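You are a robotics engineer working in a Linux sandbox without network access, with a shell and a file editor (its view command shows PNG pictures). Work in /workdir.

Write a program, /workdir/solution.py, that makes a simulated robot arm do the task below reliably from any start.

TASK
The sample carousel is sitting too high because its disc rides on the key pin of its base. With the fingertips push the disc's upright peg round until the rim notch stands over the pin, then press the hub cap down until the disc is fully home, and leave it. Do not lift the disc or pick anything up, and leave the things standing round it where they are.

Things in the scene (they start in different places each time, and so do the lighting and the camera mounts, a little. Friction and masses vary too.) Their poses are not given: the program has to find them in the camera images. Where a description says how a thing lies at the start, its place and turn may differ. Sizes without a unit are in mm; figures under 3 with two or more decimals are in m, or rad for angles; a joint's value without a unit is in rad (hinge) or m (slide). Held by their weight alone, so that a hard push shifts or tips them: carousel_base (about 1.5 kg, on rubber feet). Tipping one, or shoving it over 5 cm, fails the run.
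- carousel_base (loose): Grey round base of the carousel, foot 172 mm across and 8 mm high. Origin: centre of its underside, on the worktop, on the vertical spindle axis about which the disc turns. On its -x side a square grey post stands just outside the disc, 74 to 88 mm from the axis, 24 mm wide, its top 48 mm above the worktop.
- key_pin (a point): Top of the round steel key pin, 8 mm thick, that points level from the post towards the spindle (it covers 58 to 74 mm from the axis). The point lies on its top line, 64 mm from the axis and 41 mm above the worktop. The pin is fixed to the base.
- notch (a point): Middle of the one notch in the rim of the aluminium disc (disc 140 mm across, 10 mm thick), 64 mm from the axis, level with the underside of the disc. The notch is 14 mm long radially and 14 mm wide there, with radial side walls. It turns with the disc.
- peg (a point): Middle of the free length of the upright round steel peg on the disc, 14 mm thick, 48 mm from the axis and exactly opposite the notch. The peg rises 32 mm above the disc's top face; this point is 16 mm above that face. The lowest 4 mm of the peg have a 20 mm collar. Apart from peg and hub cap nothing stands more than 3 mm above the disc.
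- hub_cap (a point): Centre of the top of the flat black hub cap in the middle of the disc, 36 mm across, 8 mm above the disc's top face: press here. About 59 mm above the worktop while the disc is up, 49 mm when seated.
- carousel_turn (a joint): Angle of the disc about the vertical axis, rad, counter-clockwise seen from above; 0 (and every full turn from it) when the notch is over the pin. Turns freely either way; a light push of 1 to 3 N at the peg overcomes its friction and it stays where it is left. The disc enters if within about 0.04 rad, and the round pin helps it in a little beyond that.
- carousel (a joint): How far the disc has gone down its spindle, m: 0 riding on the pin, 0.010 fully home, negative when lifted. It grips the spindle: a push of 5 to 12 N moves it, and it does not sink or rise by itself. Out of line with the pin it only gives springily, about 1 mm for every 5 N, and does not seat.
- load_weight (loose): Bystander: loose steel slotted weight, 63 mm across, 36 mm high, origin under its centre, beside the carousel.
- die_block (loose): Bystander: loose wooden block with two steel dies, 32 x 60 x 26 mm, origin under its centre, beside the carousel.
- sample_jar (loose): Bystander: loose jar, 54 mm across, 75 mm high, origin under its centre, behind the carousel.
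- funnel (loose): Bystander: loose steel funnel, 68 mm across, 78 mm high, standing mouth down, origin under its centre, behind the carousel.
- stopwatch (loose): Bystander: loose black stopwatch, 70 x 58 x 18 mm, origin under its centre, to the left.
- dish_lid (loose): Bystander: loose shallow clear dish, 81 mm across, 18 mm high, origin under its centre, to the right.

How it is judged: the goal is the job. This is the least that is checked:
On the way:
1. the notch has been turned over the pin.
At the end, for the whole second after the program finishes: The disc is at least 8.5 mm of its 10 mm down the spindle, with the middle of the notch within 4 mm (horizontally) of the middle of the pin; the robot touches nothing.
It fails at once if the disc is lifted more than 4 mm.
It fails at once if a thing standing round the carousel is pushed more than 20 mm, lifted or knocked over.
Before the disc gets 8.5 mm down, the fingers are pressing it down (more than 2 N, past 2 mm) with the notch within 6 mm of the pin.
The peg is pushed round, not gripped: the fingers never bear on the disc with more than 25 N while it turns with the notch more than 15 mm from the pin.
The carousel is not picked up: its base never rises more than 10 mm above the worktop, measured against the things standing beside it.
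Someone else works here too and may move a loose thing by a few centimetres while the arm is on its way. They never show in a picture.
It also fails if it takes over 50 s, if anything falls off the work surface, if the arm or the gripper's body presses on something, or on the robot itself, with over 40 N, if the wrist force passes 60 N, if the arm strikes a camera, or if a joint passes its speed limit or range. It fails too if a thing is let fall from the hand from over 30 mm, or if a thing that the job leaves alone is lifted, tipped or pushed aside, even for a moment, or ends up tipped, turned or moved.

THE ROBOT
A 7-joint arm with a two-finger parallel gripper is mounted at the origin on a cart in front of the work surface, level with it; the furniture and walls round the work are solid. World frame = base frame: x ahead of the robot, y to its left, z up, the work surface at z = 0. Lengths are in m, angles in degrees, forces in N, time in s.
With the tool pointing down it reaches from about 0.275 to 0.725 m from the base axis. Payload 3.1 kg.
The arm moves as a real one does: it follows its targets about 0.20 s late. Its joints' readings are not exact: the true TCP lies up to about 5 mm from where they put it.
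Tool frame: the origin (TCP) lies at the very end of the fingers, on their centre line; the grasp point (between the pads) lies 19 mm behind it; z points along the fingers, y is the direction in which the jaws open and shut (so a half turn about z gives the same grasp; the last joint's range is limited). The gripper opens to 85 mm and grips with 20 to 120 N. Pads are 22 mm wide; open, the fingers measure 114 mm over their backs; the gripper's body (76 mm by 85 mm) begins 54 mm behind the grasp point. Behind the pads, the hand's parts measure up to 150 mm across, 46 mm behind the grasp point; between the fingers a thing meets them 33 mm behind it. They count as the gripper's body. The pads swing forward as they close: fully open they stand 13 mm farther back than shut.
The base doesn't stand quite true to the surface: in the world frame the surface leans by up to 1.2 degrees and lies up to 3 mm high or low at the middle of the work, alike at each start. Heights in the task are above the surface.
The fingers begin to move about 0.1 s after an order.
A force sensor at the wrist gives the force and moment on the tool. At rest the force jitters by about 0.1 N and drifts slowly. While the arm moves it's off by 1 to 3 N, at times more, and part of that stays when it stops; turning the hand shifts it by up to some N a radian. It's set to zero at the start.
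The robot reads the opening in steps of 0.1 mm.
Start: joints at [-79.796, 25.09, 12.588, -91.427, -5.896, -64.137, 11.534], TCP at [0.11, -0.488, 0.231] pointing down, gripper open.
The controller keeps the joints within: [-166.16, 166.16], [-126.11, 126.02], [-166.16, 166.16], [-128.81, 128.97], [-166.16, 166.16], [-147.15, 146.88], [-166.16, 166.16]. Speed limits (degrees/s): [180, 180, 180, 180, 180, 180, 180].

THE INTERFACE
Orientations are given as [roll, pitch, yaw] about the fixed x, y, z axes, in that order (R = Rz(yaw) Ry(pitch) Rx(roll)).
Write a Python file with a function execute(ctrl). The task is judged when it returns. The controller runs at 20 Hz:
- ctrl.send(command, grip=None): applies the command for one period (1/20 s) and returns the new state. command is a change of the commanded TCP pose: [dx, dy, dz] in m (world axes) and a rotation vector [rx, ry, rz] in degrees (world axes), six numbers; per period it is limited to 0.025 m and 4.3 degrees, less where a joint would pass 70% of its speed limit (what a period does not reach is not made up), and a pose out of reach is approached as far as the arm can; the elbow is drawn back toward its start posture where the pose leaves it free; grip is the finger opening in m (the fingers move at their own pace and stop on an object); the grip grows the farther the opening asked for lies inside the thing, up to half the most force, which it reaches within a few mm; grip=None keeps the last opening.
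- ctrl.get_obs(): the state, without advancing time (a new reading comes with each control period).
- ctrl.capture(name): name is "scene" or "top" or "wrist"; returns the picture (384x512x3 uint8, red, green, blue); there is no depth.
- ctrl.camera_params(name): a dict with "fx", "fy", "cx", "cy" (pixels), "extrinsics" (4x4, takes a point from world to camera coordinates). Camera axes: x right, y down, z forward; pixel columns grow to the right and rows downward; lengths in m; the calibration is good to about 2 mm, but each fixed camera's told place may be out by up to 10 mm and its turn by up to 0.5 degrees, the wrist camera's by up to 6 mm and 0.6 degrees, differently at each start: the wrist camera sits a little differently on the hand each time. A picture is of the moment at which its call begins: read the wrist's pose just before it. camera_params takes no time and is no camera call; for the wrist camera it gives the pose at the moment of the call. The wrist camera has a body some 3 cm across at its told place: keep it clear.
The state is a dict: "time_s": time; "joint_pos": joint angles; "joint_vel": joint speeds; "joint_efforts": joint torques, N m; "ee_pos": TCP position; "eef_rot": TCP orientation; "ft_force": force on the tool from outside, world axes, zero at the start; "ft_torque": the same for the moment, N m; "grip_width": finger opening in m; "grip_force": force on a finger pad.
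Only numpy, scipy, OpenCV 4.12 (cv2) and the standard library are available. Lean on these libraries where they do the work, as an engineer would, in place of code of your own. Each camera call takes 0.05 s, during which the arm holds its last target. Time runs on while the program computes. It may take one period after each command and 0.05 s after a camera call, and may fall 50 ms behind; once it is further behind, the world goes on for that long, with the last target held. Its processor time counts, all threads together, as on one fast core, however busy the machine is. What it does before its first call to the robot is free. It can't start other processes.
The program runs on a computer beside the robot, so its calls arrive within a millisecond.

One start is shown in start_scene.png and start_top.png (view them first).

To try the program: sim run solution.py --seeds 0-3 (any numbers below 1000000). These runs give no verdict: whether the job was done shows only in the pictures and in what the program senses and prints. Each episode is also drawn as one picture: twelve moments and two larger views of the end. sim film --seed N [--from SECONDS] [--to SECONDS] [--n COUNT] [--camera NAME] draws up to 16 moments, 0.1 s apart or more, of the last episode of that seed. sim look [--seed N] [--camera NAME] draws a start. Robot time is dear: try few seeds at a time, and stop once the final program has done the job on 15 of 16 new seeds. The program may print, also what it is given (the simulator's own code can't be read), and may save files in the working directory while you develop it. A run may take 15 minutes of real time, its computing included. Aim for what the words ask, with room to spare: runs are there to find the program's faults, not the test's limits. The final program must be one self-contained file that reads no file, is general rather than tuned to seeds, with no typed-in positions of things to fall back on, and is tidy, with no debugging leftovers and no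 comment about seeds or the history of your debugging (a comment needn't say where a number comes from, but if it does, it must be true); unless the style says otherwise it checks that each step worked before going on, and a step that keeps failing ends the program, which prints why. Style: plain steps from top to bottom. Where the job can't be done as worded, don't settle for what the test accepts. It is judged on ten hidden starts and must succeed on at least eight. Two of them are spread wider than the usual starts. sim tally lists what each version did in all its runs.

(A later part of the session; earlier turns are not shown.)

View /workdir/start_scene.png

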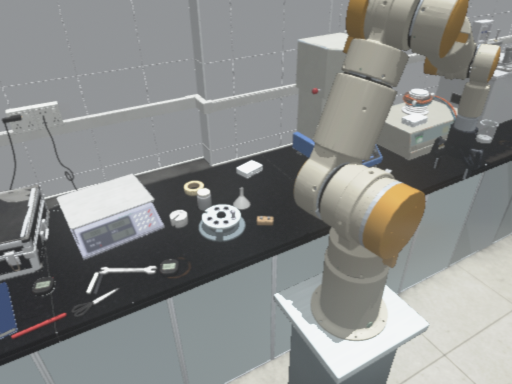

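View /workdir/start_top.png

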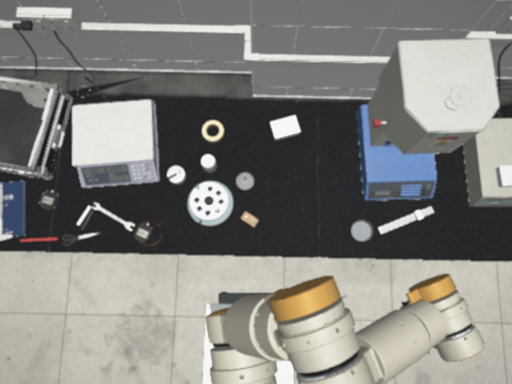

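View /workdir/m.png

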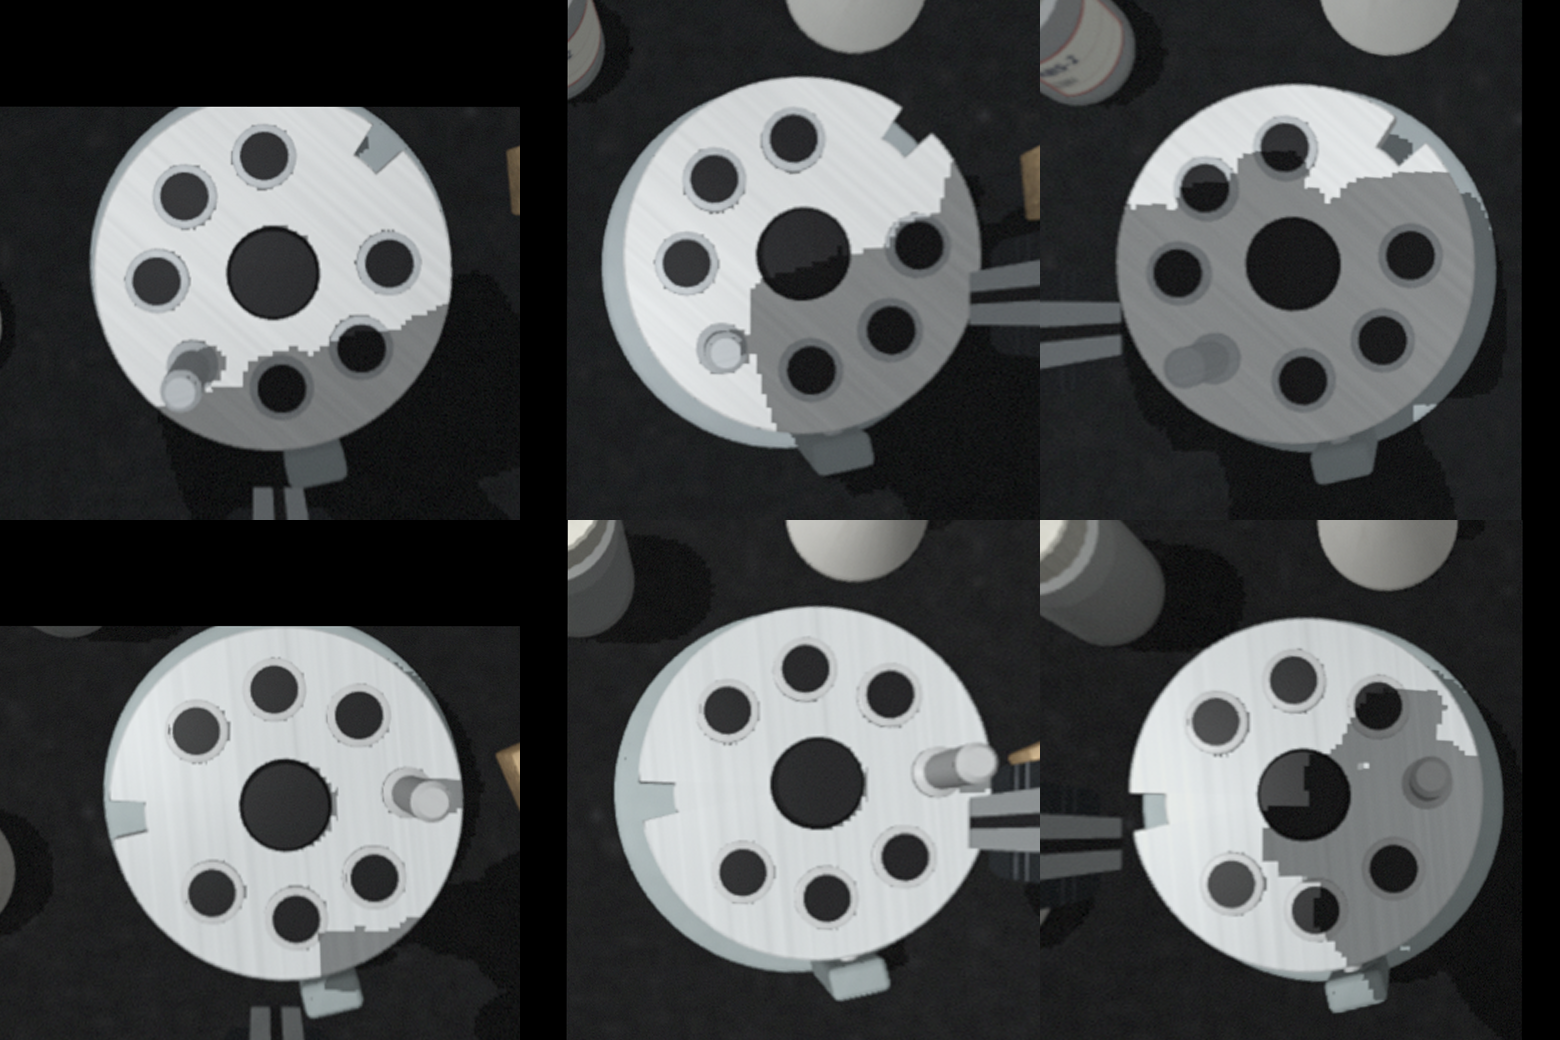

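```bash
cd /workdir; cat > vis.py <<'E'
import cv2
import numpy as np
from scipy.optimize import least_squares
from scipy.spatial.transform import Rotation

# Carousel geometry (m, rad). Disc frame: origin on the axis in the top face, x towards the notch.
DISC_Z = 0.051
DISC_R = 0.070
HUB_R, HUB_H = 0.018, 0.008
PEG_ORBIT, PEG_R, PEG_H = 0.048, 0.007, 0.032
COLLAR_R, COLLAR_H = 0.010, 0.004
NOTCH_INNER, NOTCH_HALF = 0.057, 0.007 / 0.064
POST_INNER, POST_OUTER, POST_HALF, POST_H = 0.074, 0.088, 0.012, -0.003
WELL_ORBIT, WELL_R, WELL_H = 0.046, 0.0095, 0.002
WELL_ANGLES = np.radians([45, 90, 135, 225, 270, 315])
UP = np.array([0.0, 0.0, 1.0])


class StepFailed(Exception):
    """A step did not give the result it should."""


def wrap(angle):
    return (angle + np.pi) % (2 * np.pi) - np.pi


def radial(angle):
    return np.stack([np.cos(angle), np.sin(angle), np.zeros_like(angle)], -1)


def circle(centre, radius, count):
    """Points on a level circle, with their outward normals."""
    normals = radial(np.linspace(0, 2 * np.pi, count, endpoint=False))
    return centre + radius * normals, normals


def segment(start, end, normal, count):
    """Points on a straight edge, with their normals."""
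    return np.linspace(start, end, count), np.tile(normal, (count, 1))


def joined(outlines):
    return tuple(np.concatenate(part) for part in zip(*outlines))


class Picture:
    """A camera picture that is read at world points."""

    def __init__(self, rgb, params, tcp=None):
        self.grey = cv2.GaussianBlur(rgb.astype(np.float32).mean(2), (0, 0), 0.7)
        self.extrinsics = np.array(params["extrinsics"])
        self.focal = np.array([params["fx"], params["fy"]])
        self.middle = np.array([params["cx"], params["cy"]])
        self.eye = np.linalg.inv(self.extrinsics)[:3, 3]
        self.tip = None if tcp is None else self.project(tcp)

    def project(self, points):
        local = points @ self.extrinsics[:3, :3].T + self.extrinsics[:3, 3]
        return local[..., :2] / local[..., 2:] * self.focal + self.middle

    def read(self, points):
        """Brightness at a two-dimensional array of world points."""
        pixels = self.project(points).astype(np.float32)
        return cv2.remap(self.grey, pixels, None, cv2.INTER_LINEAR, borderMode=cv2.BORDER_REPLICATE)

    def shows(self, points):
        """Which points are inside the picture and not behind the shut hand."""
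        pixels = self.project(points)
        inside = np.all((pixels > 4) & (pixels < np.array(self.grey.shape[::-1]) - 5), -1)
        across, down = np.moveaxis(pixels - self.tip, -1, 0)
        return inside & (down < 40) & ((down < -12) | (np.abs(across) > 45))

    def contrast(self, points, normals, gap=0.0008):
        """Step in log brightness across an edge, which is the same in light and in shadow."""
        outer, inner = self.read(points + gap * normals), self.read(points - gap * normals)
        return np.log((outer + 10) / (inner + 10))


class Disc:
    """Pose of the disc: centre of its top face, bearing of the notch, and lean."""

    def __init__(self, values):
        self.values = np.array(values, float)
        self.centre, self.notch = self.values[:3], self.values[3]
        self.axes = (Rotation.from_rotvec([*self.values[4:], 0]) * Rotation.from_rotvec(self.notch * UP)).as_matrix()

    def place(self, outline):
        points, normals = outline
        return self.centre + points @ self.axes.T, normals @ self.axes.T

    def turned_to(self, notch):
        return Disc([*self.centre, notch, *self.values[4:]])


def spot_disc(picture, low, high, step=0.002):
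    """Rough centre of the disc within a rectangle of the worktop, by its rings of light and dark."""
    xs, ys = np.arange(low[0], high[0], step), np.arange(low[1], high[1], step)
    grid = np.stack(np.meshgrid(xs, ys, [DISC_Z], indexing="ij"), -1)[:, :, 0]
    plan = np.log(picture.read(grid) + 30)
    half = round(0.092 / step)
    axis = np.arange(-half, half + 1) * step
    rings = np.interp(np.hypot(*np.meshgrid(axis, axis)),
                      [0.016, 0.020, 0.035, 0.046, 0.057, 0.068, 0.072, 0.090],
                      [0.0, 1.0, 1.0, 0.55, 1.0, 1.0, 0.6, 0.1])
    match = cv2.matchTemplate(plan, rings.astype(np.float32), cv2.TM_CCOEFF_NORMED)
    row, column = np.unravel_index(match.argmax(), match.shape)
    return grid[row + half, column + half], match.max()


def rough_disc(picture, centre):
    """Place the pattern of wells near a rough centre. The pattern leaves a half turn open."""
    angles = np.radians(np.arange(0, 180, 3))
    shifts = np.arange(-0.006, 0.007, 0.002)
    centres = centre + np.stack(np.meshgrid(shifts, shifts, [0]), -1).reshape(-1, 3)
    spokes = radial(angles[:, None] + WELL_ANGLES)[:, :, None] * WELL_ORBIT + circle(np.zeros(3), 0.6 * WELL_R, 6)[0]
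    points = centres[:, None, None] + spokes.reshape(len(angles), -1, 3)
    darkness = np.log(picture.read(points.reshape(len(centres), -1, 3)) + 10).reshape(points.shape[:3]).mean(2)
    best_centre, best_angle = np.unravel_index(darkness.argmin(), darkness.shape)
    return Disc([*centres[best_centre], angles[best_angle], 0, 0])


def find_edges(picture, points, normals, reach):
    """Look along each normal for the steepest rise. Gives the edge points and which are to be trusted."""
    step = 0.00025
    offsets = np.arange(-reach - step, reach + 1.5 * step, step)
    profile = picture.read(points[:, None] + offsets[:, None] * normals[:, None])
    slope = np.gradient(profile, axis=1)
    peak = slope[:, 1:-1].argmax(1) + 1
    weight = np.clip(slope - 0.5 * slope[np.arange(len(peak)), peak, None], 0, None)
    weight *= np.abs(np.arange(len(offsets)) - peak[:, None]) <= 5
    edges = points + (weight @ offsets / (weight.sum(1) + 1e-9))[:, None] * normals
    return edges, picture.shows(edges) & (picture.contrast(edges[None], normals[None])[0] > 0.1)


def fit_disc(picture, disc):
    """Refine a disc pose on the edges of wells, hub cap and rim. Gives the pose and the well edge that fits."""
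    wells = joined(circle(WELL_ORBIT * radial(a) + WELL_H * UP, WELL_R, 24) for a in WELL_ANGLES)
    rim_points, rim_normals = circle(np.zeros(3), DISC_R, 90)
    beside_notch = rim_normals[:, 0] < np.cos(2 * NOTCH_HALF)
    rim = rim_points[beside_notch], -rim_normals[beside_notch]
    for reach in (0.005, 0.002, 0.0012):
        # The cap is black all over: its outline is its foot on the near side and its top on the far side.
        hub_points, hub_normals = circle(np.zeros(3), HUB_R, 36)
        far = np.sum((hub_points - (picture.eye - disc.centre) @ disc.axes) * hub_normals, 1) > 0
        hub = hub_points + np.outer(far, HUB_H * UP), hub_normals
        model = joined([wells, hub, rim] if reach < 0.003 else [wells, hub])
        points, normals = disc.place(model)
        edges, good = find_edges(picture, points, normals, reach)
        if good.sum() < 30:
            return disc, 0
        rays = edges[good] - picture.eye
        planes = np.cross(rays, np.cross(UP, normals[good]))
        planes /= np.linalg.norm(planes, axis=1, keepdims=True)
        used = model[0][good], model[1][good]

        def misfit(values):
            gaps = np.sum((Disc(values).place(used)[0] - picture.eye) * planes, 1)
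            return np.r_[gaps / (reach / 6), values[4:] / 0.02]

        result = least_squares(misfit, disc.values, loss="cauchy", x_scale=[1, 1, 1, 20, 20, 20], ftol=1e-4, max_nfev=12)
        disc = Disc(result.x)
    close = np.abs(result.fun[:-2]) * reach / 6 < 0.0005
    disc.rms=np.median(np.abs(result.fun[:-2]))*reach/6*1000
    return disc, close[:good[:len(wells[0])].sum()].sum() / 24


def edge_support(picture, outline, slack=0.0006):
    """How well an outline follows edges of either sign: 0 not at all, 1 all along."""
    points, normals = outline
    shifted = points + np.linspace(-slack, slack, 3)[:, None, None] * normals
    strength = np.abs(picture.contrast(shifted, normals)).max(0)
    return np.mean(np.minimum(strength / 0.1, 1) * picture.shows(points))


def notch_evidence(picture, disc):
    """How well the outlines of notch and peg show where this pose puts them."""
    walls = [segment((NOTCH_INNER + 0.001) * radial(a), (DISC_R - 0.001) * radial(a), radial(a + np.pi / 2), 10)
             for a in (-NOTCH_HALF, NOTCH_HALF)]
    floor = radial(np.linspace(-0.8, 0.8, 10) * NOTCH_HALF)
    peg = np.array([-PEG_ORBIT, 0, 0])
    outlines = [joined(walls + [(NOTCH_INNER * floor, floor)]),
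                circle(peg + PEG_H * UP, PEG_R, 24), circle(peg + COLLAR_H * UP, COLLAR_R, 24)]
    return np.array([edge_support(picture, disc.place(outline)) for outline in outlines])


def find_post(picture, disc):
    """Bearing of the post, and so of the pin, from the outline of its top. Also gives the strength of the find."""
    near, far, side = POST_INNER + 0.002, POST_OUTER - 0.003, POST_HALF - 0.003
    edges = [segment([near, y, POST_H], [far, y, POST_H], [0, np.sign(y), 0], 8) for y in (-POST_HALF, POST_HALF)]
    edges.append(segment([POST_OUTER, -side, POST_H], [POST_OUTER, side, POST_H], [1, 0, 0], 8))
    points, normals = joined(edges)
    turns = np.radians(np.arange(0, 360, 0.1))
    spin = Rotation.from_rotvec(np.outer(turns, UP)).as_matrix().transpose(0, 2, 1)
    points, normals = disc.place((points @ spin, normals @ spin))
    strength = np.abs(picture.contrast(points, normals, 0.001)) * picture.shows(points)
    score = np.cbrt(strength.reshape(-1, 3, 8).mean(2).prod(1))
    best = score.argmax()
    offsets = wrap(turns - turns[best])
    weight = np.clip(score - 0.5 * score[best], 0, None) * (np.abs(offsets) < 0.05)
    return wrap(disc.notch + turns[best] + weight @ offsets / (weight.sum() + 1e-9)), score[best], score[np.abs(offsets)>0.1].max()
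E
cat > t2.py <<'E'
import pickle,sys,time,glob
from vis import *
np.set_printoptions(precision=3,suppress=True,linewidth=200)
for f in sorted(glob.glob('d/probe*.pkl')):
    d=pickle.load(open(f,'rb'))
    c,s=spot_disc(Picture(d[0][3],d[0][2]),(0.2,-0.5),(0.9,0.6));print(f,c,s)
    for n,o,cam,im in d:
        if n!='wrist':continue
        t=time.process_time()
        p=Picture(im,cam,o['ee_pos'])
        c2,s=spot_disc(p,c-0.17,c+0.17)
        r=rough_disc(p,c2)
        D,q=fit_disc(p,r)
        e=[notch_evidence(p,D.turned_to(D.notch+k)) for k in (0,np.pi)]
        po=find_post(p,D)
        print(f"{s:.2f}",D.centre*1000,np.degrees(D.values[3:]),f"q {q:.1f} rms {D.rms:.2f}",*e,f"post {np.degrees(po[0])%360:.2f} rel {np.degrees(po[0]-D.notch)%180:.2f} {po[1]:.2f} {po[2]:.2f} t {time.process_time()-t:.2f}",p.tip)
E
python3 t2.py
```

```text
d/probe_526_6.pkl [0.528 0.008 0.051] 0.861235
0.85 [521.427   0.788  53.91 ] [139.286   0.079   0.435] q 3.7 rms 0.28 [0.421 0.205 0.161] [1.    0.986 0.897] post 192.45 rel 53.16 0.84 0.12 t 0.05 [259.444 252.687]
0.78 [521.575   1.097  52.512] [139.337   0.143   1.367] q 5.8 rms 0.16 [0.413 0.262 0.204] [1.    1.    0.804] post 209.83 rel 70.50 0.14 0.12 t 0.05 [259.446 252.692]
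0.61 [522.294   0.603  53.208] [139.202   0.037   2.126] q 3.2 rms 0.12 [0.227 0.    0.   ] [0.    0.756 0.795] post 192.41 rel 53.21 0.66 0.08 t 0.05 [259.446 252.689]
0.80 [527.942  -2.037  53.081] [139.576   0.225  -1.061] q 5.1 rms 0.18 [0.297 0.546 0.152] [1.    0.973 1.   ] post 192.04 rel 52.47 0.38 0.12 t 0.05 [259.446 252.692]
0.77 [530.681   0.423  53.184] [139.54    0.086  -0.892] q 5.0 rms 0.20 [0.354 0.165 0.126] [0.348 0.943 1.   ] post 192.38 rel 52.84 0.57 0.22 t 0.05 [259.447 252.69 ]
0.78 [524.116   7.756  53.516] [139.234  -0.727  -2.324] q 5.5 rms 0.17 [0.163 0.317 0.371] [1.    0.867 0.806] post 192.90 rel 53.67 0.34 0.13 t 0.05 [259.444 252.689]
d/probe_572_106.pkl [0.574 0.106 0.051] 0.8748363
0.88 [562.681  95.165  52.191] [95.456 -0.702 -0.17 ] q 3.5 rms 0.26 [0.997 0.998 0.698] [0.363 0.112 0.17 ] post 193.57 rel 98.11 0.92 0.11 t 0.04 [259.451 252.703]
0.83 [562.569  96.082  50.589] [95.573 -2.285 -0.023] q 5.7 rms 0.14 [1.    1.    0.773] [0.303 0.137 0.198] post 193.61 rel 98.04 0.46 0.11 t 0.04 [259.454 252.704]
0.62 [562.54   95.343  50.911] [95.503 -1.423  2.256] q 3.0 rms 0.13 [1.    0.833 0.484] [0.148 0.151 0.211] post 193.66 rel 98.16 0.60 0.16 t 0.04 [259.449 252.704]
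0.84 [570.589  91.753  49.728] [95.63  -1.282 -2.055] q 5.6 rms 0.18 [1.    0.417 0.721] [0.345 0.263 0.259] post 193.27 rel 97.64 0.50 0.09 t 0.05 [259.45  252.701]
0.82 [573.872  95.068  50.95 ] [95.278 -0.91   0.752] q 5.4 rms 0.23 [1.    0.833 0.706] [0.373 0.2   0.243] post 192.87 rel 97.59 0.89 0.11 t 0.04 [259.449 252.703]
0.83 [565.945 103.842  51.43 ] [95.528 -1.523  0.42 ] q 5.9 rms 0.25 [1.    0.947 1.   ] [0.368 0.523 0.121] post 194.22 rel 98.69 0.77 0.15 t 0.05 [259.451 252.704]
```

```bash
cd /workdir; cat > t3.py <<'E'
import pickle,glob
from vis import *
np.set_printoptions(precision=3,suppress=True,linewidth=200)
obs=[];x0=[]
def model(g,pic,disc):
    orb,wr,wh,hr,hh=g[:5]
    wells = joined(circle(orb * radial(a) + wh * UP, wr, 24) for a in WELL_ANGLES+np.r_[g[5],0,-g[6],g[6],0,-g[5]]*20)
    rp,rn=circle(np.zeros(3),DISC_R,90)
    hp,hn=circle(np.zeros(3),hr,36)
    far = np.sum((hp - (pic.eye - disc.centre) @ disc.axes) * hn, 1) > 0
    return joined([wells,(hp+np.outer(far,hh*UP),hn),(rp,-rn)])
g0=np.array([.046,.0095,.002,.018,.008,0,0])
for f in sorted(glob.glob('d/probe*.pkl')):
    d=pickle.load(open(f,'rb'))
    c,s=spot_disc(Picture(d[0][3],d[0][2]),(0.2,-0.5),(0.9,0.6))
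    for n,o,cam,im in d:
        if n!='wrist':continue
        p=Picture(im,cam,o['ee_pos'])
        D,q=fit_disc(p,rough_disc(p,spot_disc(p,c-0.17,c+0.17)[0]))
        P,N=D.place(model(g0,p,D));e,good=find_edges(p,P,N,0.0015)
        pl=np.cross(e-p.eye,np.cross(UP,N));pl/=np.linalg.norm(pl,axis=1,keepdims=True)
        obs.append((p,D,pl,good));x0+=list(D.values)
def res(x):
    return np.concatenate([np.sum((Disc(x[7+6*i:13+6*i]).place(model(x[:7],p,D))[0]-p.eye)*pl,1)[good]/0.0002 for i,(p,D,pl,good) in enumerate(obs)])
r=least_squares(res,np.r_[g0,x0],loss='cauchy',x_scale='jac')
print(r.x[:7]*1000,np.median(abs(r.fun))*.2)
v=r.x[7:].reshape(-1,6);print(np.c_[v[:,:3]*1000,np.degrees(v[:,3:])])
E
python3 t3.py
```

```text
[45.367  9.313  1.588 17.904  4.261 -0.016  0.007] 0.05812895730738371
[[521.449   0.828  54.385 139.305  -0.137   0.471]
 [521.785   1.128  55.208 139.342   0.009  -0.025]
 [522.473   0.583  56.93  139.161   0.157  -0.662]
 [527.773  -1.782  54.75  139.317  -0.723   0.128]
 [530.385   0.551  55.056 139.299  -1.075  -0.098]
 [523.881   7.294  56.176 139.327  -0.687  -0.878]
 [562.767  95.181  52.516  95.442  -0.652  -0.096]
 [562.792  96.211  52.938  95.503  -0.681  -0.321]
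 [562.827  95.492  54.984  95.487  -0.539  -0.675]
 [570.32   92.411  52.913  95.507  -0.136  -0.829]
 [573.59   95.329  52.815  95.446  -0.152  -0.493]
 [565.845 103.626  53.439  95.475  -0.611   0.007]]
```

```bash
cd /workdir; sed -i 's/np.outer(far,hh\*UP)/np.outer(np.where(far,hh,g[5]),UP)/; s/WELL_ANGLES+np.r_\[.*\]\*20/WELL_ANGLES/' t3.py; python3 t3.py; python3 -c "
import pickle,cv2,numpy as np
d=[x for x in pickle.load(open('d/probe_572_106.pkl','rb')) if x[0]=='wrist']
cv2.imwrite('m.png',cv2.resize(d[3][3][90:330,150:400,::-1],None,fx=4,fy=4,interpolation=cv2.INTER_CUBIC))"
```

View /workdir/m.png

```text
[    45.361      9.312      1.614     17.91       4.252      0.217 134208.287] 0.0575359891506963
[[521.449   0.831  54.385 139.305  -0.146   0.473]
 [521.783   1.13   55.207 139.343   0.006  -0.03 ]
 [522.472   0.585  56.924 139.161   0.154  -0.661]
 [527.767  -1.775  54.74  139.318  -0.743   0.11 ]
 [530.377   0.557  55.048 139.299  -1.094  -0.121]
 [523.876   7.291  56.172 139.327  -0.681  -0.886]
 [562.769  95.185  52.514  95.445  -0.664  -0.093]
 [562.795  96.216  52.935  95.503  -0.692  -0.319]
 [562.835  95.492  54.986  95.477  -0.539  -0.665]
 [570.318  92.422  52.905  95.506  -0.163  -0.832]
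 [573.587  95.337  52.807  95.445  -0.175  -0.503]
 [565.843 103.625  53.437  95.475  -0.607   0.005]]
```

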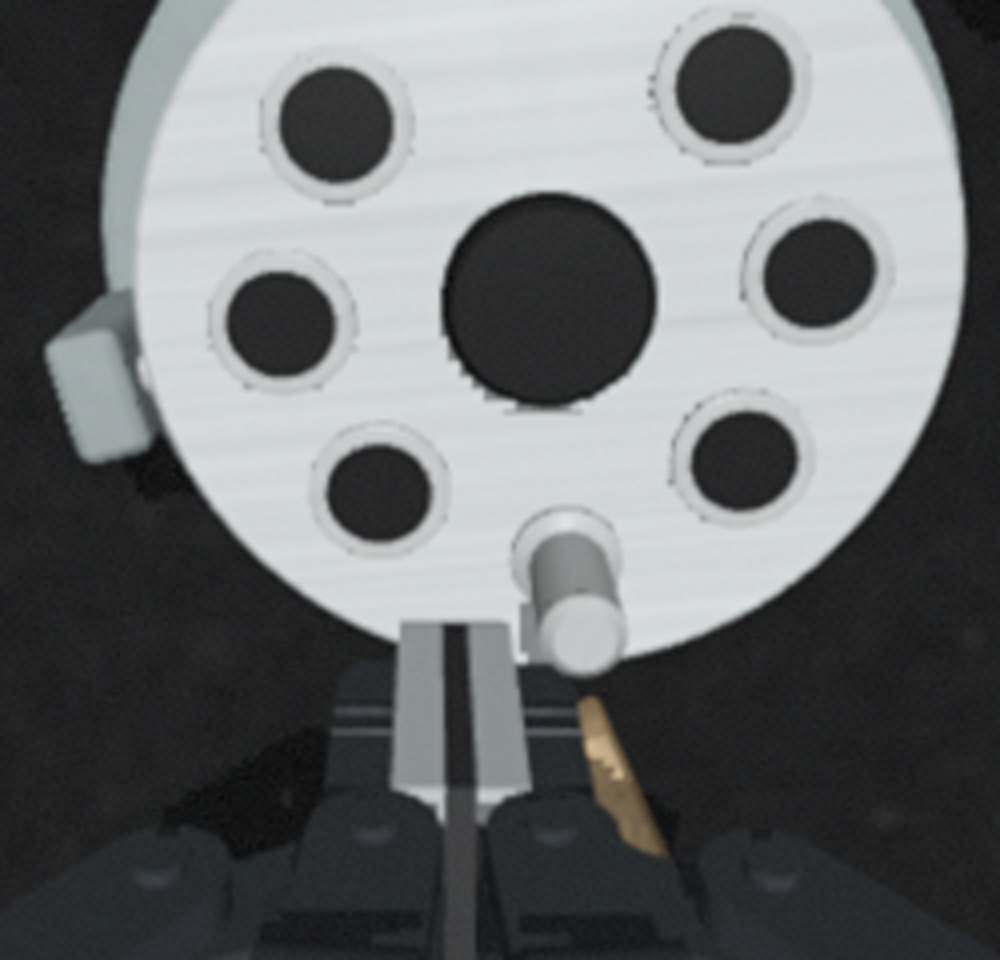

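```bash
cd /workdir; cat > solution.py <<'E'
"""Seat the sample carousel: push its peg round until the notch is over the pin, then press the hub cap home.

The top camera finds the carousel roughly. The wrist camera measures the disc and the post that carries the pin.
All pushing is done with the fingers shut. Lengths are in m, angles in rad, forces in N.
"""
from collections import deque

import cv2
import numpy as np
from scipy.optimize import least_squares
from scipy.spatial.transform import Rotation

# Shape of the carousel. Disc frame: origin on the axis in the top face, x towards the notch.
DISC_Z, DISC_R = 0.051, 0.070
HUB_R, HUB_H, HUB_SHOULDER = 0.018, 0.008, 0.0043
PEG_ORBIT, PEG_R, PEG_H = 0.048, 0.007, 0.032
COLLAR_R, COLLAR_H = 0.010, 0.004
NOTCH_INNER, NOTCH_HALF_ANGLE = 0.057, 0.007 / 0.064
POST_INNER, POST_OUTER, POST_HALF_WIDTH, POST_H = 0.074, 0.088, 0.012, -0.003
WELL_ORBIT, WELL_R, WELL_H = 0.0454, 0.0093, 0.0016
WELL_ANGLES = np.radians([45, 90, 135, 225, 270, 315])
TRAVEL = 0.010

# How the job is done.
PERIOD = 0.05
PAD_HALF_WIDTH = 0.011
LOOK_Z, LOOK_BACK = 0.170, 0.055    # TCP height, and distance behind the axis, for a view of the whole carousel
PUSH_H, HOVER_H = 0.015, 0.050      # fingertips above the disc: pushing, and clear of the peg
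RUN_UP, STOP_SHORT = 0.22, 0.12     # arc left free behind the peg, and before the goal
LAST_JOINT_ROOM = np.radians(145)
ALIGNED = 0.025                     # notch this near the pin: ready to press
BUMP_FORCE, PRESS_FORCE = 10.0, 20.0
LAST_START = 42.0                   # s; a push or press begun later would not end in time
UP = np.array([0.0, 0.0, 1.0])


class StepFailed(Exception):
    """A step did not give the result it should."""


# ---------------------------------------------------------------- geometry

def wrap(angle):
    return (angle + np.pi) % (2 * np.pi) - np.pi


def radial(angle):
    return np.stack([np.cos(angle), np.sin(angle), np.zeros_like(angle)], -1)


def about_z(angle):
    return Rotation.from_rotvec(np.multiply.outer(angle, UP))


def circle(centre, radius, count):
    """Outline of a level circle: points and their outward normals."""
    normals = radial(np.linspace(0, 2 * np.pi, count, endpoint=False))
    return centre + radius * normals, normals


def segment(start, end, normal, count):
    """Outline of a straight edge: points and their normals."""
    return np.linspace(start, end, count), np.tile(normal, (count, 1))


def joined(outlines):
    return tuple(np.concatenate(part) for part in zip(*outlines))


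class Disc:
    """Pose of the disc: centre of its top face, bearing of the notch, and lean."""

    def __init__(self, centre, notch, lean=(0.0, 0.0)):
        self.centre, self.notch, self.lean = centre, notch, lean
        self.axes = (Rotation.from_rotvec([*lean, 0]) * about_z(notch)).as_matrix()

    def place(self, outline):
        points, normals = outline
        return self.centre + points @ self.axes.T, normals @ self.axes.T

    def turned(self, angle):
        return Disc(self.centre, wrap(self.notch + angle), self.lean)

    def shifted(self, shift):
        return Disc(self.centre + shift, self.notch, self.lean)


# ---------------------------------------------------------------- seeing

class Picture:
    """A camera picture that is read at world points."""

    def __init__(self, ctrl, camera):
        params, tcp = ctrl.camera_params(camera), np.array(ctrl.get_obs()["ee_pos"])
        self.grey = cv2.GaussianBlur(ctrl.capture(camera).astype(np.float32).mean(2), (0, 0), 0.7)
        self.extrinsics = np.array(params["extrinsics"])
        self.focal = np.array([params["fx"], params["fy"]])
        self.middle = np.array([params["cx"], params["cy"]])
        self.eye = np.linalg.inv(self.extrinsics)[:3, 3]
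        self.fingertips = self.project(tcp)

    def project(self, points):
        local = points @ self.extrinsics[:3, :3].T + self.extrinsics[:3, 3]
        return local[..., :2] / local[..., 2:] * self.focal + self.middle

    def read(self, points):
        """Brightness at a two-dimensional array of world points."""
        pixels = self.project(points).astype(np.float32)
        return cv2.remap(self.grey, pixels, None, cv2.INTER_LINEAR, borderMode=cv2.BORDER_REPLICATE)

    def shows(self, points):
        """Which points are inside a wrist picture and not behind the shut hand."""
        pixels = self.project(points)
        inside = np.all((pixels > 4) & (pixels < np.array(self.grey.shape[::-1]) - 5), -1)
        across, down = np.moveaxis(pixels - self.fingertips, -1, 0)
        return inside & (down < 40) & ((down < -12) | (np.abs(across) > 45))

    def contrast(self, points, normals, gap=0.0008):
        """Step in log brightness across an edge, which is much the same in light and in shadow."""
        outer, inner = self.read(points + gap * normals), self.read(points - gap * normals)
        return np.log((outer + 10) / (inner + 10))


def spot_disc(picture, low, high):
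    """Rough centre of the disc within a rectangle of the worktop, by its rings of light and dark."""
    step, half = 0.002, 46
    xs, ys = np.arange(low[0], high[0], step), np.arange(low[1], high[1], step)
    grid = np.stack(np.meshgrid(xs, ys, [DISC_Z], indexing="ij"), -1)[:, :, 0]
    axis = np.arange(-half, half + 1) * step
    rings = np.interp(np.hypot(*np.meshgrid(axis, axis)),
                      [0.016, 0.020, 0.035, 0.046, 0.057, 0.068, 0.072, 0.090],
                      [0.0, 1.0, 1.0, 0.55, 1.0, 1.0, 0.6, 0.1])
    match = cv2.matchTemplate(np.log(picture.read(grid) + 30), rings.astype(np.float32), cv2.TM_CCOEFF_NORMED)
    if match.max() < 0.5:
        raise StepFailed("the carousel is not in the picture")
    row, column = np.unravel_index(match.argmax(), match.shape)
    return grid[row + half, column + half]


def match_wells(picture, centre):
    """Lay the pattern of dark wells near a rough centre. The pattern leaves a half turn open."""
    angles = np.radians(np.arange(0, 180, 3))
    shifts = np.arange(-0.008, 0.009, 0.002)
    centres = centre + np.stack(np.meshgrid(shifts, shifts, [0]), -1).reshape(-1, 3)
    patch = circle(np.zeros(3), 0.6 * WELL_R, 6)[0]
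    patterns = WELL_ORBIT * radial(angles[:, None] + WELL_ANGLES)[:, :, None] + patch
    brightness = np.log(picture.read(centres[:, None] + patterns.reshape(-1, 3)) + 10)
    brightness = brightness.reshape(len(centres), len(angles), -1).mean(2)
    best_centre, best_angle = np.unravel_index(brightness.argmin(), brightness.shape)
    return Disc(centres[best_centre], angles[best_angle])


def find_edges(picture, points, normals, reach):
    """Look along each normal for the steepest rise. Gives the edge points, and which of them to trust."""
    step = 0.00025
    offsets = np.arange(-reach - step, reach + 1.5 * step, step)
    slope = np.gradient(picture.read(points[:, None] + offsets[:, None] * normals[:, None]), axis=1)
    peak = slope[:, 1:-1].argmax(1)[:, None] + 1
    weight = np.clip(slope - 0.5 * np.take_along_axis(slope, peak, 1), 0, None)
    weight *= np.abs(np.arange(len(offsets)) - peak) <= 5
    edges = points + (weight @ offsets / (weight.sum(1) + 1e-9))[:, None] * normals
    return edges, picture.shows(edges) & (picture.contrast(edges[None], normals[None])[0] > 0.1)


def fit_disc(picture, disc, least_wells):
    """Refine a disc pose on the edges of the wells, the hub cap and the rim."""
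    per_well = 24
    wells = joined(circle(WELL_ORBIT * radial(angle) + WELL_H * UP, WELL_R, per_well) for angle in WELL_ANGLES)
    spokes = radial(np.linspace(2 * NOTCH_HALF_ANGLE, 2 * np.pi - 2 * NOTCH_HALF_ANGLE, 84))
    rim = DISC_R * spokes, -spokes
    # The cap is black all over, so its outline is its foot on the near side and its shoulder on the far side.
    foot, outward = circle(np.zeros(3), HUB_R, 36)
    far = np.sum((foot - (picture.eye - disc.centre) @ disc.axes) * outward, 1) > 0
    hub = foot + np.outer(far, HUB_SHOULDER * UP), outward

    for reach, parts in ((0.006, [wells, hub]), (0.002, [wells, hub, rim]), (0.0012, [wells, hub, rim])):
        model = joined(parts)
        points, normals = disc.place(model)
        edges, trusted = find_edges(picture, points, normals, reach)
        sight_planes = np.cross(edges - picture.eye, np.cross(UP, normals))
        sight_planes /= np.linalg.norm(sight_planes, axis=1, keepdims=True)

        def gaps(pose):
            return np.sum((Disc(pose[:3], pose[3], pose[4:]).place(model)[0] - picture.eye) * sight_planes, 1)

        pose = least_squares(lambda pose: np.r_[gaps(pose)[trusted] / (reach / 6), pose[4:] / 0.02],
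                             np.r_[disc.centre, disc.notch, disc.lean], loss="cauchy",
                             x_scale=[1, 1, 1, 20, 20, 20], ftol=1e-4, max_nfev=15).x
        disc = Disc(pose[:3], pose[3], pose[4:])

    fitting = trusted & (np.abs(gaps(pose)) < 0.0005)
    if fitting[:len(wells[0])].sum() < least_wells * per_well:
        raise StepFailed("the disc is not where it was expected")
    return disc


def notch_support(picture, disc):
    """How well the outlines of notch, peg and collar show where this pose puts them, from 0 to 1."""
    walls = [segment((NOTCH_INNER + 0.001) * radial(angle), (DISC_R - 0.001) * radial(angle),
                     radial(angle + np.pi / 2), 10) for angle in (-NOTCH_HALF_ANGLE, NOTCH_HALF_ANGLE)]
    spokes = radial(np.linspace(-0.8, 0.8, 10) * NOTCH_HALF_ANGLE)
    points, normals = disc.place(joined(walls + [(NOTCH_INNER * spokes, spokes),
                                                 circle(np.array([-PEG_ORBIT, 0, PEG_H]), PEG_R, 24),
                                                 circle(np.array([-PEG_ORBIT, 0, COLLAR_H]), COLLAR_R, 24)]))
    nearby = points + np.linspace(-0.0006, 0.0006, 3)[:, None, None] * normals
    strength = np.abs(picture.contrast(nearby, normals)).max(0)
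    return np.mean(np.minimum(strength / 0.1, 1) * picture.shows(points))


def find_notch(picture, disc):
    """Settle the half turn that the wells leave open."""
    lead = notch_support(picture, disc) - notch_support(picture, disc.turned(np.pi))
    if abs(lead) < 0.12:
        raise StepFailed("the notch cannot be told from the peg")
    return disc if lead > 0 else disc.turned(np.pi)


def find_pin(picture, disc):
    """Bearing of the pin, from the two sides and the back of the top of its post."""
    near, far, corner = POST_INNER + 0.002, POST_OUTER - 0.003, POST_HALF_WIDTH - 0.003
    sides = [segment([near, y, POST_H], [far, y, POST_H], [0, 1, 0], 8) for y in (-POST_HALF_WIDTH, POST_HALF_WIDTH)]
    back = segment([POST_OUTER, -corner, POST_H], [POST_OUTER, corner, POST_H], [1, 0, 0], 8)
    turns = np.radians(np.arange(0, 360, 0.2))
    spin = about_z(-turns).as_matrix()
    points, normals = disc.place([part @ spin for part in joined(sides + [back])])
    strength = np.abs(picture.contrast(points, normals, 0.001)) * picture.shows(points)
    score = np.cbrt(strength.reshape(-1, 3, 8).mean(2).prod(1))
    best = score.argmax()
    offsets = wrap(turns - turns[best])
    if score[best] < max(0.12, 1.3 * score[np.abs(offsets) > 0.1].max()):
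        raise StepFailed("the post of the key pin cannot be made out")
    weight = np.clip(score - 0.5 * score[best], 0, None) * (np.abs(offsets) < 0.05)
    return wrap(disc.notch + turns[best] + weight @ offsets / weight.sum())


# ---------------------------------------------------------------- moving

class Arm:
    """The arm with its fingers shut and pointing down; its target is a position and a yaw."""

    def __init__(self, ctrl):
        self.ctrl = ctrl
        self.state = ctrl.get_obs()
        self.position = np.array(self.state["ee_pos"])
        self.yaw = np.radians(self.state["eef_rot"][2])

    @property
    def force(self):
        return np.array(self.state["ft_force"])

    def step(self, position, yaw):
        self.state = self.ctrl.send(np.r_[position - self.position, 0, 0, np.degrees(yaw - self.yaw)], grip=0.0)
        self.position, self.yaw = position, yaw

    def wait(self, seconds):
        for _ in range(round(seconds / PERIOD)):
            self.step(self.position, self.yaw)

    def follow(self, path, seconds, guarded=False):
        """Run smoothly along path(0..1) -> (position, yaw). A guarded run backs off from a sudden force."""
        recent = deque([(self.position, self.yaw, self.force)], maxlen=10)
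        for share in np.linspace(0, 1, max(round(seconds / PERIOD), 6) + 1)[1:]:
            self.step(*path(share * share * (3 - 2 * share)))
            if guarded and np.linalg.norm(self.force - recent[0][2]) > BUMP_FORCE:
                self.move(*recent[0][:2], speed=0.2)
                raise StepFailed("the fingers ran into something")
            recent.append((self.position, self.yaw, self.force))

    def move(self, position, yaw, speed=0.15, guarded=False):
        start, start_yaw = self.position, self.yaw
        seconds = max(np.linalg.norm(position - start) / speed, abs(yaw - start_yaw) / np.radians(55))
        self.follow(lambda s: (start + s * (position - start), start_yaw + s * (yaw - start_yaw)), seconds, guarded)

    def rise_to(self, height):
        if self.position[2] < height:
            self.move(np.r_[self.position[:2], height], self.yaw, speed=0.1)

    def trim(self):
        """At rest, take out the standing difference between the target and the pose that the joints report."""
        wanted = Rotation.from_euler("xyz", [np.pi, 0, self.yaw])
        turn = (wanted * Rotation.from_euler("xyz", self.state["eef_rot"], degrees=True).inv()).as_rotvec(degrees=True)
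        error = np.r_[self.position - self.state["ee_pos"], turn]
        for _ in range(3):
            self.state = self.ctrl.send(error / 3)


# ---------------------------------------------------------------- the steps

def look(arm, centre, yaw):
    """Stand over the carousel and fit the disc, as the wrist camera's told pose puts it."""
    arm.move(np.r_[centre[:2], LOOK_Z] - LOOK_BACK * radial(yaw), yaw, speed=0.22)
    arm.wait(0.5)
    picture = Picture(arm.ctrl, "wrist")
    rough = match_wells(picture, spot_disc(picture, centre - 0.17, centre + 0.17))
    return picture, fit_disc(picture, rough, least_wells=2.5)


def survey(arm, centre):
    """Look from three yaws. The camera's mounting error turns with the hand, which parts it from the disc's place.

    Gives the disc, the pin's bearing, and the mounting error at yaw 0.
    """
    yaws, seen = np.radians([-90, -45, 0]), []
    for yaw in yaws:
        picture, disc = look(arm, centre, yaw)
        centre = disc.centre
        seen.extend(centre[:2])
    design = np.vstack([np.c_[np.eye(2), turn[:2, :2]] for turn in about_z(yaws).as_matrix()])
    solution = np.linalg.lstsq(design, seen, rcond=None)[0]
    mount = np.r_[solution[2:], 0]
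    if np.abs(design @ solution - seen).max() > 0.002 or np.linalg.norm(mount) > 0.014:
        raise StepFailed("the views of the carousel disagree")
    return find_notch(picture, disc).shifted(-mount), find_pin(picture, disc), mount


def inspect(arm, disc, mount):
    """Measure the disc and the pin afresh. Gives no pin once the disc is down, as it can no longer turn."""
    picture, seen = look(arm, disc.centre, 0.0)
    return picture, find_notch(picture, seen).shifted(-mount)


def track(arm, disc, mount):
    """Measure the disc from close by, where the hand hides part of it, starting from where it should be."""
    error = about_z(arm.yaw).apply(mount)
    seen = fit_disc(Picture(arm.ctrl, "wrist"), disc.shifted(error), least_wells=1.5).shifted(-error)
    if np.linalg.norm((seen.centre - disc.centre)[:2]) > 0.006:
        raise StepFailed("the carousel has moved")
    return seen


def push_peg(arm, disc, pin, mount):
    """Push the peg round with the flat edge of the shut pads, the short way, and ease the notch up to the pin."""
    needed = wrap(pin - disc.notch)
    sense = np.copysign(1, needed)
    peg = disc.notch + np.pi

    # Either edge of the pads will do: take the one that leaves the last joint room for the sweep.
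    mid_yaw = arm.yaw + np.radians(arm.state["joint_pos"][6])
    starts = [wrap(peg + quarter - mid_yaw) for quarter in (np.pi / 2, -np.pi / 2)]
    options = [(min(abs(needed), LAST_JOINT_ROOM - sense * start), -abs(start), start)
               for start in starts if abs(start - sense * RUN_UP) < LAST_JOINT_ROOM]
    sweep, _, start = max(options)

    def pose(arc, height=PUSH_H):
        """Hand pose that holds the peg this far on from where it started."""
        bearing = peg + sense * arc
        behind = (PEG_R + PAD_HALF_WIDTH) * radial(bearing - sense * np.pi / 2)
        return disc.centre + PEG_ORBIT * radial(bearing) + behind + height * UP, mid_yaw + start + sense * arc

    def glide(begin, end, rate):
        arm.follow(lambda s: pose(begin + s * (end - begin)), abs(end - begin) / rate + 0.2, guarded=True)

    arm.move(*pose(-RUN_UP, HOVER_H))
    arm.wait(0.4)
    track(arm, disc, mount)
    arm.trim()
    try:
        arm.move(*pose(-RUN_UP), speed=0.045, guarded=True)
        arc = sweep - STOP_SHORT
        glide(-RUN_UP, arc, rate=0.75)
        for _ in range(8):
            arm.wait(0.45)
            seen = track(arm, disc.turned(sense * max(arc, 0)), mount)
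            left = sense * wrap(disc.notch + sense * sweep - seen.notch)
            if left < 0.01 or arc > sweep + STOP_SHORT:
                break
            nudge = left if left < 0.04 else 0.75 * left
            glide(arc, arc + nudge, rate=0.25)
            arc += nudge
        glide(arc, arc - 0.1, rate=0.5)
    finally:
        arm.rise_to(disc.centre[2] + HOVER_H)


def press_cap(arm, disc, mount):
    """Press the hub cap slowly until it stops giving."""
    cap = disc.centre + HUB_H * UP
    arm.move(disc.centre + HOVER_H * UP, arm.yaw)
    arm.wait(0.4)
    track(arm, disc, mount)
    arm.trim()
    try:
        arm.move(cap + 0.012 * UP, arm.yaw, speed=0.045, guarded=True)
        arm.wait(0.3)
        unloaded = arm.force[2]
        while (load := arm.force[2] - unloaded) < PRESS_FORCE:
            if arm.position[2] < cap[2] - TRAVEL - 0.020:
                raise StepFailed("the fingers met no firm stop on the hub cap")
            arm.step(arm.position - (0.012 if load < 3 else 0.006) * PERIOD * UP, arm.yaw)
        arm.wait(0.2)
    finally:
        arm.rise_to(disc.centre[2] + HOVER_H)


def attempt(arm, what, tries, action):
    """Run an action until it succeeds, and give its result."""
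    for _ in range(tries):
        try:
            return action()
        except StepFailed as failure:
            reason = failure
            print(f"{what}: {reason}")
        if arm.state["time_s"] > LAST_START:
            break
    raise StepFailed(f"{what} kept failing: {reason}")


def seat_carousel(ctrl):
    arm = Arm(ctrl)

    # 1. Find the carousel on the worktop.
    rough = attempt(arm, "finding the carousel", 3, lambda: spot_disc(Picture(ctrl, "top"), (0.2, -0.5), (0.9, 0.6)))

    # 2. Measure the disc, the notch and the pin from above.
    disc, pin, mount = attempt(arm, "measuring the carousel", 3, lambda: survey(arm, rough))
    riding_z = disc.centre[2]
    print('survey',disc.centre,mount,pin,wrap(pin-disc.notch))

    # 3. Push the peg round until the notch is over the pin.
    while abs(wrap(pin - disc.notch)) > ALIGNED:
        push_peg(arm, disc, pin, mount)
        picture, disc = inspect(arm, disc, mount)
        pin = find_pin(picture, disc)
        print('pushed',arm.state['time_s'],disc.centre,pin,wrap(pin-disc.notch))

    press_cap(arm, disc, mount)
    picture, disc = inspect(arm, disc, mount)
    print('pressed',arm.state['time_s'],disc.centre,riding_z-disc.centre[2],wrap(pin-disc.notch))


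def execute(ctrl):
    try:
        seat_carousel(ctrl)
    except StepFailed as failure:
        print(f"Stopped: {failure}")
E
cat > rec.py <<'E'

import pickle as _pk, time as _tm
np.set_printoptions(precision=4,suppress=True,linewidth=200)
class _Rec:
    def __init__(s,c): s.c=c;s.pics=[];s.log=[]
    def send(s,cmd,grip=None):
        o=s.c.send(cmd,grip=grip);s.log.append((np.array(cmd),o));return o
    def get_obs(s): return s.c.get_obs()
    def camera_params(s,n): return s.c.camera_params(n)
    def capture(s,n):
        o=s.c.get_obs();p=s.c.camera_params(n);im=s.c.capture(n);s.pics.append((n,o,p,im));return im
_ex=execute;_tr=track
def track(arm,disc,mount):
    r=_tr(arm,disc,mount);print('  track t %.2f'%arm.state['time_s'],(r.centre-disc.centre)*1000,'notch %.4f vs exp %.4f'%(r.notch,wrap(r.notch-disc.notch)));return r
def execute(ctrl):
    r=_Rec(ctrl)
    try:_ex(r)
    finally:
        n='/workdir/d/run_%d.pkl'%(_tm.time()*1000%1e9);_pk.dump((r.pics,r.log),open(n,'wb'));print(n)
E
cat solution.py rec.py > dev.py; sim run dev.py --seeds 0,2
```

```text
seed 0: ran (25.1 s)
  peaks (forces smoothed over 0.04 s; joint_speed as a share of its limit): {'wrist_N': 30.72, 'joint_speed': 0.45}
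  printed:
    survey [0.5258 0.002  0.0545] [-0.0043 -0.001   0.    ] -2.9233902210630127 -2.2130762476073595
      track t 8.00 [1.5645 0.4197 0.7039] notch -0.7093 vs exp 0.0011
      track t 12.75 [-1.3835  0.0811  1.8703] notch -2.7996 vs exp 0.0038
      track t 13.80 [-1.4321  0.164   1.7531] notch -2.8975 vs exp -0.0013
      track t 14.60 [-1.3969  0.1636  1.7779] notch -2.9220 vs exp 0.0001
    pushed 17.2 [0.5257 0.002  0.0544] -2.9211320846614575 0.001323226193263416
      track t 18.20 [ 0.0387 -0.4838  1.3565] notch -2.9224 vs exp 0.0001
    pressed 23.75 [0.5256 0.002  0.0443] 0.010264503711442031 0.001386720788159046
    /workdir/d/run_221719871.pkl
seed 2: ran (18.25 s)
  peaks (forces smoothed over 0.04 s; joint_speed as a share of its limit): {'wrist_N': 2.51, 'joint_speed': 0.44}
  printed:
    survey [0.5682 0.0975 0.0525] [-0.0054 -0.0022  0.    ] -2.9031268401563164 1.7136843876627958
      track t 7.95 [-0.5356  1.2092 -0.0373] notch 1.6660 vs exp -0.0004
      track t 12.00 [-0.5645  0.5278  1.0784] notch -3.0195 vs exp 0.0036
      track t 13.05 [-0.5806  0.5167  1.1932] notch -2.9227 vs exp 0.0131
      track t 13.85 [-0.6261  0.5147  1.203 ] notch -2.9032 vs exp 0.0130
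    Stopped: the post of the key pin cannot be made out
    /workdir/d/run_221715731.pkl
seed 0 drawn, picture: /workdir/pics/film_5_0.png
seed 2 drawn, picture: /workdir/pics/film_5_2.png
2 run
```

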